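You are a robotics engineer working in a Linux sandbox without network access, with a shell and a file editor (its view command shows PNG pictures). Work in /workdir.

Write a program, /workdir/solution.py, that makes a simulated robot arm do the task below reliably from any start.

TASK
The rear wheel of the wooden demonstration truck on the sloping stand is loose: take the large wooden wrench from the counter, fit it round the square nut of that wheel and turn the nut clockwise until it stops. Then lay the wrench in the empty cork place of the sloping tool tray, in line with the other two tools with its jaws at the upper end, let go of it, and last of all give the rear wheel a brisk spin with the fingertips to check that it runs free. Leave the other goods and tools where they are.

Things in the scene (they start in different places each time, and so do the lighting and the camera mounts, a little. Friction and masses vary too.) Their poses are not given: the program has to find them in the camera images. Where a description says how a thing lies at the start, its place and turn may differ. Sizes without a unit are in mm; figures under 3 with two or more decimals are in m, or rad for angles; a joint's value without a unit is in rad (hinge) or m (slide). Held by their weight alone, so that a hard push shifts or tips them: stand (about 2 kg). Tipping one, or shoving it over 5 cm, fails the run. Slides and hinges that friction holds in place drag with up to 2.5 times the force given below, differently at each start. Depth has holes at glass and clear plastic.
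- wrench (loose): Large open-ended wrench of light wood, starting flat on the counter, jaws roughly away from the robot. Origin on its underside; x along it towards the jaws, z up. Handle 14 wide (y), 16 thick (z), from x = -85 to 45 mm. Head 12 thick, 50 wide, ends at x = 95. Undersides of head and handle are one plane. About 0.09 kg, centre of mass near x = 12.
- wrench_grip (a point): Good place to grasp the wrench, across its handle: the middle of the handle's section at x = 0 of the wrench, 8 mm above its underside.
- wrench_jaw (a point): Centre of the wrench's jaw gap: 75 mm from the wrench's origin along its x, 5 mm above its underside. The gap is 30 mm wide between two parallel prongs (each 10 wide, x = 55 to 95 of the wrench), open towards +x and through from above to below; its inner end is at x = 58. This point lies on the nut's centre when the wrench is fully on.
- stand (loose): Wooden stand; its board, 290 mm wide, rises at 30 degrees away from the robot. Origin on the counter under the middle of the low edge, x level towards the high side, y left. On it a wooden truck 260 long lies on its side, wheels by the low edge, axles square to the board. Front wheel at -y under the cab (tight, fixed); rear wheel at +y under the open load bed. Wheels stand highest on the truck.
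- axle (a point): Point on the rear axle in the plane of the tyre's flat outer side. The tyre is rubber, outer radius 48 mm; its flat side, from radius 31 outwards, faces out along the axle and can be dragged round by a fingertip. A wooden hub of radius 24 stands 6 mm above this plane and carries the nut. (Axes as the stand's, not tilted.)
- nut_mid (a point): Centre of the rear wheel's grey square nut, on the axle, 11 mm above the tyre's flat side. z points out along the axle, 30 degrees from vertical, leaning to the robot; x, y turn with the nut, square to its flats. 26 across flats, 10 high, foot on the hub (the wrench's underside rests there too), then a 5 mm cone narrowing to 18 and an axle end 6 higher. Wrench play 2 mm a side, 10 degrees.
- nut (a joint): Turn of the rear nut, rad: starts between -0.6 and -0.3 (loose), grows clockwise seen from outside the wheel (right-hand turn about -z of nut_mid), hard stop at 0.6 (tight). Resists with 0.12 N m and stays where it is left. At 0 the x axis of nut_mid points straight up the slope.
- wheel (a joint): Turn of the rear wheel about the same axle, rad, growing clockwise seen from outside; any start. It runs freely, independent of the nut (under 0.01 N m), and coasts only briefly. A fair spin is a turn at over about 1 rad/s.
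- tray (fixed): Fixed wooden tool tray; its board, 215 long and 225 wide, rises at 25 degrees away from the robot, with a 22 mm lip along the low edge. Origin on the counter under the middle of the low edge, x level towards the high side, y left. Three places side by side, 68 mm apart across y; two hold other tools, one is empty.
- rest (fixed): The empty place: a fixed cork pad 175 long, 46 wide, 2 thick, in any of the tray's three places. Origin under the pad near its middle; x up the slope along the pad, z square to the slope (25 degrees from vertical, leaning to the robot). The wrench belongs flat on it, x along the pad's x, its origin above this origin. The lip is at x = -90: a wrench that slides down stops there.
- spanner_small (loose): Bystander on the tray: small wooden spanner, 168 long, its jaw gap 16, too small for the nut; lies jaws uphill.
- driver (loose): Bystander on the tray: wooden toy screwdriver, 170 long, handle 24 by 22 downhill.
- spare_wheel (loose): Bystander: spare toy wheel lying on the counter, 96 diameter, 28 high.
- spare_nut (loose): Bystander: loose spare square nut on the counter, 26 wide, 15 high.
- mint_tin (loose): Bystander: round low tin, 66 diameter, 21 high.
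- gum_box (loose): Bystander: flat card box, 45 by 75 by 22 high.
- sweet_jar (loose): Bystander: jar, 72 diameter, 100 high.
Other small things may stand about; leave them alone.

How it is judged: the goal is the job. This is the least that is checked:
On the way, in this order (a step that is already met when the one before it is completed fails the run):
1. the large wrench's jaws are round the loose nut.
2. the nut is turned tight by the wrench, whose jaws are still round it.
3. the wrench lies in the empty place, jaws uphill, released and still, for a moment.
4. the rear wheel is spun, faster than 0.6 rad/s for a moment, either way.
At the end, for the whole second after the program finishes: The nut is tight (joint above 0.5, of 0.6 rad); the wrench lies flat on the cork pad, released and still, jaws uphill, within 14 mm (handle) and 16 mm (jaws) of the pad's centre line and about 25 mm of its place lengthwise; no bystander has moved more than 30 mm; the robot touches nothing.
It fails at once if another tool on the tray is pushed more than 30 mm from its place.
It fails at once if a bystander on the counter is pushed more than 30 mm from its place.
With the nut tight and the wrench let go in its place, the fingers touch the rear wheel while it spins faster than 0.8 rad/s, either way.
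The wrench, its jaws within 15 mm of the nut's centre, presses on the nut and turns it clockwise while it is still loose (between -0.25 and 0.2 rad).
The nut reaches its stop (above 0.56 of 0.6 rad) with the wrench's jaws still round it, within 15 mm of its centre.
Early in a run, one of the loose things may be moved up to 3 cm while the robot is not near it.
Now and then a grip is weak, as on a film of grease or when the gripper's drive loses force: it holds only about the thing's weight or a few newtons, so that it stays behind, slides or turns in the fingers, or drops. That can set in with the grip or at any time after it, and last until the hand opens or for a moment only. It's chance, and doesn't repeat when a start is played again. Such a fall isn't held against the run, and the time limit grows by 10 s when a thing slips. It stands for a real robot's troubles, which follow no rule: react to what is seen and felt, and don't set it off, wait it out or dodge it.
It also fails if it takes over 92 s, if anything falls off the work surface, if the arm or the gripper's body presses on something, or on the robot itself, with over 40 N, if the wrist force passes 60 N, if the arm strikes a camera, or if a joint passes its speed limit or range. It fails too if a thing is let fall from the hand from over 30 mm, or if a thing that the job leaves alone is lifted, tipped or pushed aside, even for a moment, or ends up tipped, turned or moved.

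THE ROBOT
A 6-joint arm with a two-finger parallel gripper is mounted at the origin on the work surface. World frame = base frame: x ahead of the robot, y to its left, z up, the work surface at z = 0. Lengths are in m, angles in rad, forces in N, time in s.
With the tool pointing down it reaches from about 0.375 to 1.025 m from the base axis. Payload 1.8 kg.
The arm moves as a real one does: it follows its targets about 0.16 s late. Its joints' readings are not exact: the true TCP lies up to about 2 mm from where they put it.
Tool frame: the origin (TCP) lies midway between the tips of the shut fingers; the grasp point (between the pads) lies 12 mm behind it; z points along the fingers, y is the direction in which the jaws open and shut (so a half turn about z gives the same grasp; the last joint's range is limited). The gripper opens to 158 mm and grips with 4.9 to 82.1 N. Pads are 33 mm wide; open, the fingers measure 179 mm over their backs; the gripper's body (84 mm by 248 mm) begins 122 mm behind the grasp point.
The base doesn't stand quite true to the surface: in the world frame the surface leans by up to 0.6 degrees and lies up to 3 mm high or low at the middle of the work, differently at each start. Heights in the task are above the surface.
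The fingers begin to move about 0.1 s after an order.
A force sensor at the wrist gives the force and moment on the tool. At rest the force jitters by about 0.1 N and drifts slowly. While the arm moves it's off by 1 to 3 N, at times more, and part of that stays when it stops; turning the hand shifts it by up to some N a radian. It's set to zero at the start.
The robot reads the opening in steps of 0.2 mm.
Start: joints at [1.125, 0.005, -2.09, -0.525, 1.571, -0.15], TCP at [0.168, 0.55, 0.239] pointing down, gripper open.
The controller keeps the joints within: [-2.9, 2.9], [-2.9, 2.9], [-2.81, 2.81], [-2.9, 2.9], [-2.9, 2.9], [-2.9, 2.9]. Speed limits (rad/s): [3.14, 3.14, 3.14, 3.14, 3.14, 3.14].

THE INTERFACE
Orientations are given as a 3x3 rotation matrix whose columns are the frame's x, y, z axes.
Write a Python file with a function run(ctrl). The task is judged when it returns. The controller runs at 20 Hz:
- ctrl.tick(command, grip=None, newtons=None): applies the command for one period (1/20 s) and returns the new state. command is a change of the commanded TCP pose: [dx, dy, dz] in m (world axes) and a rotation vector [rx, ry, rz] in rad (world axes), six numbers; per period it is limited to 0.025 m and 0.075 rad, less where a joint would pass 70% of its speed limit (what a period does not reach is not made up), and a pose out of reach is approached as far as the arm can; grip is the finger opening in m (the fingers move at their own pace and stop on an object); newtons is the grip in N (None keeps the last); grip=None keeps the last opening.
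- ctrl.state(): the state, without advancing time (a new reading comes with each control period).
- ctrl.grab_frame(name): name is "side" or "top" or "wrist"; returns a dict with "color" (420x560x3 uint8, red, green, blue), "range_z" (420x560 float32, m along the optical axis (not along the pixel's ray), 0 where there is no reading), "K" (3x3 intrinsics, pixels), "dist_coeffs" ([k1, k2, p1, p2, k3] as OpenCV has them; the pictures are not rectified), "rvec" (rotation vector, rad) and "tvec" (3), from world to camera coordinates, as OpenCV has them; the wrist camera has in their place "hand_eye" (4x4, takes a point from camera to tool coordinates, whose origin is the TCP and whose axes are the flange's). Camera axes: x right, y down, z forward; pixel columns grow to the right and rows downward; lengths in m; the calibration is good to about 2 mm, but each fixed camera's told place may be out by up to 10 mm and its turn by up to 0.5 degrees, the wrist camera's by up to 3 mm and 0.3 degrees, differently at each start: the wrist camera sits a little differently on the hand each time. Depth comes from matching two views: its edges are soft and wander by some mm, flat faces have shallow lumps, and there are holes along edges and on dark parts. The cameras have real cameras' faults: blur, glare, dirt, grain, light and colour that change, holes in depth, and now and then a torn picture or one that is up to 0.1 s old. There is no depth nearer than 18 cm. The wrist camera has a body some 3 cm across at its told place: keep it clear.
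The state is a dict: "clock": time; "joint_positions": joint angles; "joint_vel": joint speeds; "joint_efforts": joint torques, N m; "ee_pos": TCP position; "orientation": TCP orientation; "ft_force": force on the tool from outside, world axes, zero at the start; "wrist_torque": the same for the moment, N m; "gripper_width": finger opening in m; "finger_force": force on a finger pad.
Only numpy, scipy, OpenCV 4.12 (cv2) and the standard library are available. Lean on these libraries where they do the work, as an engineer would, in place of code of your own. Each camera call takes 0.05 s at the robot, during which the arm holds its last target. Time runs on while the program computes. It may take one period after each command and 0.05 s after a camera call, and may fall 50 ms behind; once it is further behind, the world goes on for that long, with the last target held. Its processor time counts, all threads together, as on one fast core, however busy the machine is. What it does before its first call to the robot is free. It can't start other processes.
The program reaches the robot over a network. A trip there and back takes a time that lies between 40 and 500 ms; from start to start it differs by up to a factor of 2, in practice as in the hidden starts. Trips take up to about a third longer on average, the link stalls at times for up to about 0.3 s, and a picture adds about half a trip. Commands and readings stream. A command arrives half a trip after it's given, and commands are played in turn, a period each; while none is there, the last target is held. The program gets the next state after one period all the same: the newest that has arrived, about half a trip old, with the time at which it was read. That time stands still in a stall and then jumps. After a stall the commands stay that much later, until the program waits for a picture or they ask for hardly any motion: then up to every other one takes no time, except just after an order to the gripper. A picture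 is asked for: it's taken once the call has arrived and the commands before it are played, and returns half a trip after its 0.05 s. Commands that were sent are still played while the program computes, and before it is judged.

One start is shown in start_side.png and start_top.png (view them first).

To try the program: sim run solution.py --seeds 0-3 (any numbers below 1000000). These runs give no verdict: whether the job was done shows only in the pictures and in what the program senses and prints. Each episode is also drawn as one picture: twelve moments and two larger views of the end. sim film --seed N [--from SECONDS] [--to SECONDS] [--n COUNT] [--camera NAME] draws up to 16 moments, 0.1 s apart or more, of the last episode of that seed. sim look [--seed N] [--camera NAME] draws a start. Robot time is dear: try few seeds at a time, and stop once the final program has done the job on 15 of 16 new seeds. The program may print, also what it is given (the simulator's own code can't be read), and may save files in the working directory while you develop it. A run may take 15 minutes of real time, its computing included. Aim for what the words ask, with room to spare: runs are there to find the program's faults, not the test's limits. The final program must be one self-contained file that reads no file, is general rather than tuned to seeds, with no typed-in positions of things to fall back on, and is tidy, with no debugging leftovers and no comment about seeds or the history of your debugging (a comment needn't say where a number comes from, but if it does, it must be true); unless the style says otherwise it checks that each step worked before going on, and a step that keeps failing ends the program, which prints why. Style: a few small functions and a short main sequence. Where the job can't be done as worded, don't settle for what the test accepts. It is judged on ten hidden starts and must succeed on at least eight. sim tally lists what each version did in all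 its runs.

View /workdir/start_side.png

View /workdir/start_top.png

```bash
cd /workdir; ls -la; sim --help; sim run --help; sim look --help; sim film --help; nproc; python3 -c "import matplotlib; print(matplotlib.__version__)"; python3 --version
```

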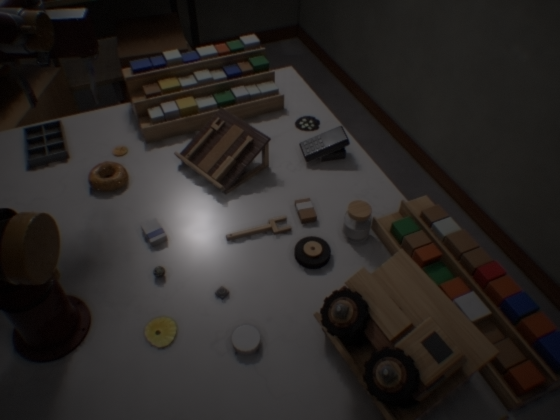

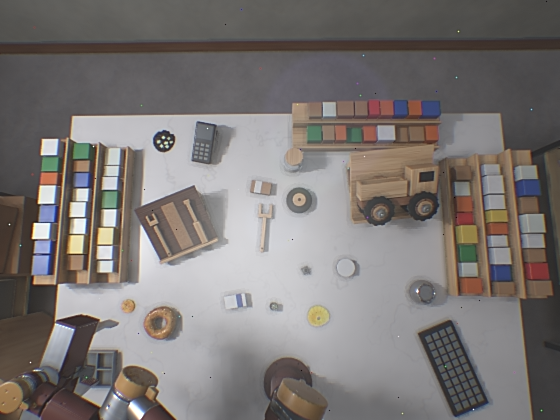

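```text
total 500
drwxr-xr-x  3 agent agent   4096 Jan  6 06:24 .
drwxr-xr-x 23 root  root    4096 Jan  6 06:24 ..
drwxr-xr-x  2 agent agent   4096 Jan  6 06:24 pics
-rw-r--r--  1 agent agent 235903 Jan  1  1970 start_side.png
-rw-r--r--  1 agent agent 261047 Jan  1  1970 start_top.png
usage: sim [-h] {run,look,film,tally} ...

positional arguments:
  {run,look,film,tally}

options:
  -h, --help            show this help message and exit
usage: sim run [-h] [--seeds SEEDS] [--film] program

positional arguments:
  program

options:
  -h, --help     show this help message and exit
  --seeds SEEDS
  --film
usage: sim look [-h] [--seed SEED] [--camera CAMERA]

options:
  -h, --help       show this help message and exit
  --seed SEED
  --camera CAMERA
usage: sim film [-h] [--seed SEED] [--from START] [--to STOP] [--n N]
                [--camera CAMERA]

options:
  -h, --help       show this help message and exit
  --seed SEED
  --from START
  --to STOP
  --n N
  --camera CAMERA
4
Python 3.13.15
Traceback (most recent call last):
  File "<string>", line 1, in <module>
    import matplotlib; print(matplotlib.__version__)
    ^^^^^^^^^^^^^^^^^
ModuleNotFoundError: No module named 'matplotlib'
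```

```bash
cd /workdir; for s in 1 2 3 4 5 6; do sim look --seed $s --camera top; done; sim look --seed 1 --camera wrist; sim look --seed 1; ls -la pics; sim tally
```

```text
picture: /workdir/pics/look_1.png
picture: /workdir/pics/look_2.png
picture: /workdir/pics/look_3.png
picture: /workdir/pics/look_4.png
picture: /workdir/pics/look_5.png
picture: /workdir/pics/look_6.png
picture: /workdir/pics/look_7.png
picture: /workdir/pics/look_8.png
total 2560
drwxr-xr-x 2 agent agent   4096 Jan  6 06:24 .
drwxr-xr-x 3 agent agent   4096 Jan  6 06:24 ..
-rw-r--r-- 1 agent agent 284649 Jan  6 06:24 look_1.png
-rw-r--r-- 1 agent agent 440865 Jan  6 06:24 look_2.png
-rw-r--r-- 1 agent agent 332672 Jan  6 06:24 look_3.png
-rw-r--r-- 1 agent agent 280019 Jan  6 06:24 look_4.png
-rw-r--r-- 1 agent agent 277802 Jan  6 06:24 look_5.png
-rw-r--r-- 1 agent agent 432644 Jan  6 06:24 look_6.png
-rw-r--r-- 1 agent agent 291484 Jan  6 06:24 look_7.png
-rw-r--r-- 1 agent agent 255905 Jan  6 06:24 look_8.png
no runs yet
```

```bash
cd /workdir; python3 -c "
import cv2,numpy as np
im=[cv2.imread(f'pics/look_{i}.png') for i in range(1,9)]
print([i.shape for i in im])
cv2.imwrite('m.png',np.vstack([np.hstack(im[0:3]),np.hstack(im[3:6]),np.hstack([im[6],im[7],im[7]*0])]))"
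```

View /workdir/m.png

```text
[(420, 560, 3), (420, 560, 3), (420, 560, 3), (420, 560, 3), (420, 560, 3), (420, 560, 3), (420, 560, 3), (420, 560, 3)]
```

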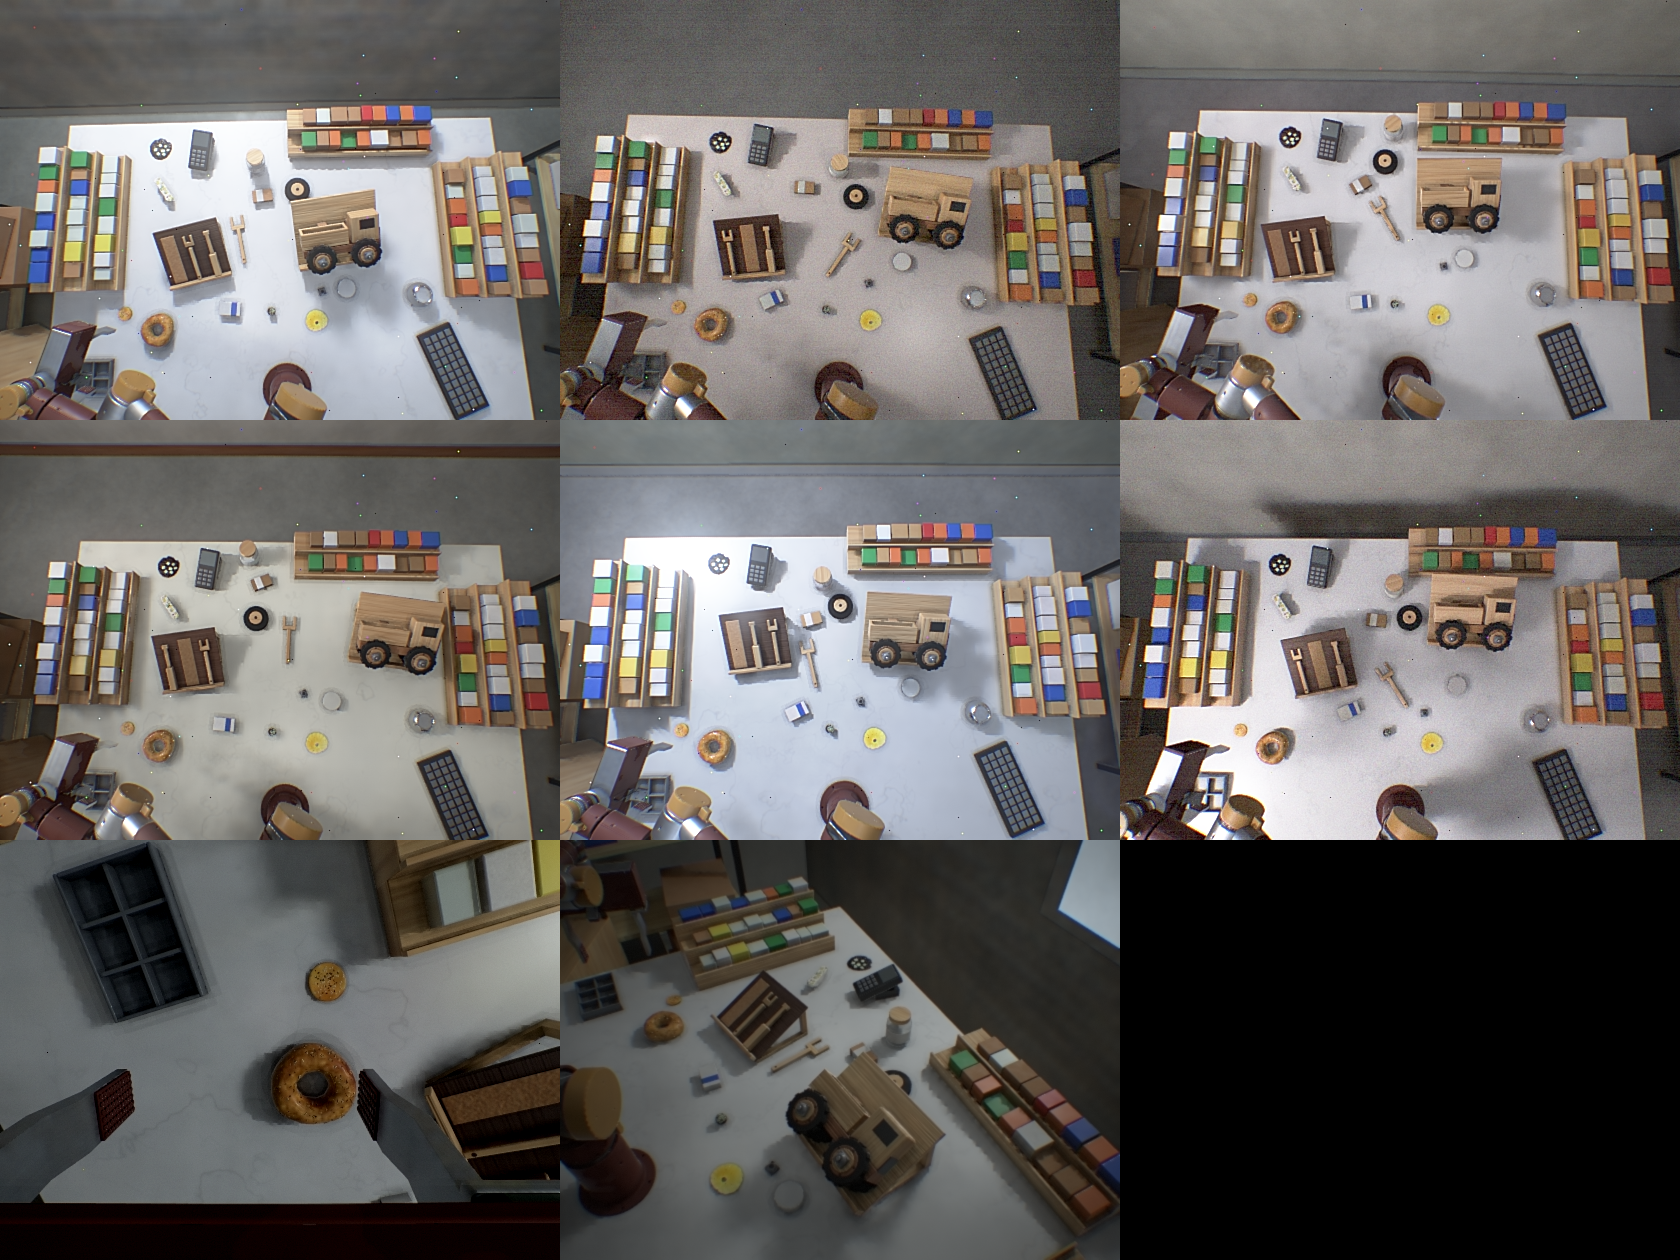

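```bash
cd /workdir; mkdir -p data; cat > p0.py <<'E'
import numpy as np, pickle, time, os
def run(ctrl):
    s=ctrl.state(); print(s)
    d={}
    for n in ['top','side','wrist']:
        d[n]=ctrl.grab_frame(n); print(n,{k:v for k,v in d[n].items() if k not in('color','range_z')}, ctrl.state()['clock'])
    d['s']=ctrl.state()
    d['top2']=ctrl.grab_frame('top')
    pickle.dump(d,open('/workdir/data/a%d.pkl'%len(os.listdir('/workdir/data')),'wb'))
E
time sim run p0.py --seeds 1; ls data
```

```text
seed 1: ran (2.06 s)
  peaks (forces smoothed over 0.04 s; joint_speed as a share of its limit): {'wrist_N': 0.73, 'joint_speed': 0.0}
  printed:
    {'clock': 0.0, 'joint_positions': array([ 1.12463675,  0.00558513, -2.09975684, -0.51867766,  1.57098068,
           -0.15049905]), 'joint_vel': array([-0.00477747,  0.00768138, -0.00869084,  0.00499602, -0.00343273,
            0.00146524]), 'joint_efforts': array([-2.13332526e-01, -3.86017270e+01,  2.36361309e+01, -5.35562470e+00,
           -2.86923928e-03,  1.65311834e-02]), 'ee_pos': array([0.1645058 , 0.54388518, 0.23189094]), 'orientation': array([[ 0.29131826,  0.95660048, -0.00701312],
           [ 0.956498  , -0.29139141, -0.01423453],
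           [-0.01566032, -0.00256126, -0.99987409]]), 'ft_force': array([0., 0., 0.]), 'wrist_torque': array([0.0144778 , 0.00965131, 0.0054554 ]), 'finger_force': 0.0, 'gripper_width': 0.157946}
    top {'K': array([[339.99875,   0.     , 275.39625],
           [  0.     , 339.955  , 213.56875],
           [  0.     ,   0.     ,   1.     ]]), 'dist_coeffs': array([-0.04981,  0.05189, -0.00034,  0.00079, -0.01515]), 'rvec': array([ 2.10954797, -2.15285736,  0.17531761]), 'tvec': array([0.05268713, 0.60299861, 1.17777683])} 0.1417
    side {'K': array([[472.15,   0.  , 279.5 ],
           [  0.  , 472.15, 209.5 ],
           [  0.  ,   0.  ,   1.  ]]), 'dist_coeffs': array([0., 0., 0., 0., 0.]), 'rvec': array([ 2.3363385 , -0.56676547,  0.18452663]), 'tvec': array([-0.51774616,  0.30294319,  1.09879602])} 0.325
    wrist {'K': array([[343.9625 ,   0.     , 281.45125],
           [  0.     , 343.53375, 210.8125 ],
           [  0.     ,   0.     ,   1.     ]]), 'dist_coeffs': array([-5.357e-02,  5.939e-02, -7.800e-04, -1.000e-05, -2.017e-02]), 'hand_eye': array([[-2.85385029e-04, -9.70443854e-01, -2.41326841e-01,
             8.38971861e-02],
           [ 9.99999948e-01, -2.40065398e-04, -2.17195170e-04,
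             2.37587140e-02],
           [ 1.52841494e-04, -2.41326890e-01,  9.70443872e-01,
            -2.27442741e-01],
           [ 0.00000000e+00,  0.00000000e+00,  0.00000000e+00,
             1.00000000e+00]])} 0.525
1 run
a0.pkl

real	0m3.233s
user	0m0.024s
sys	0m0.000s
```

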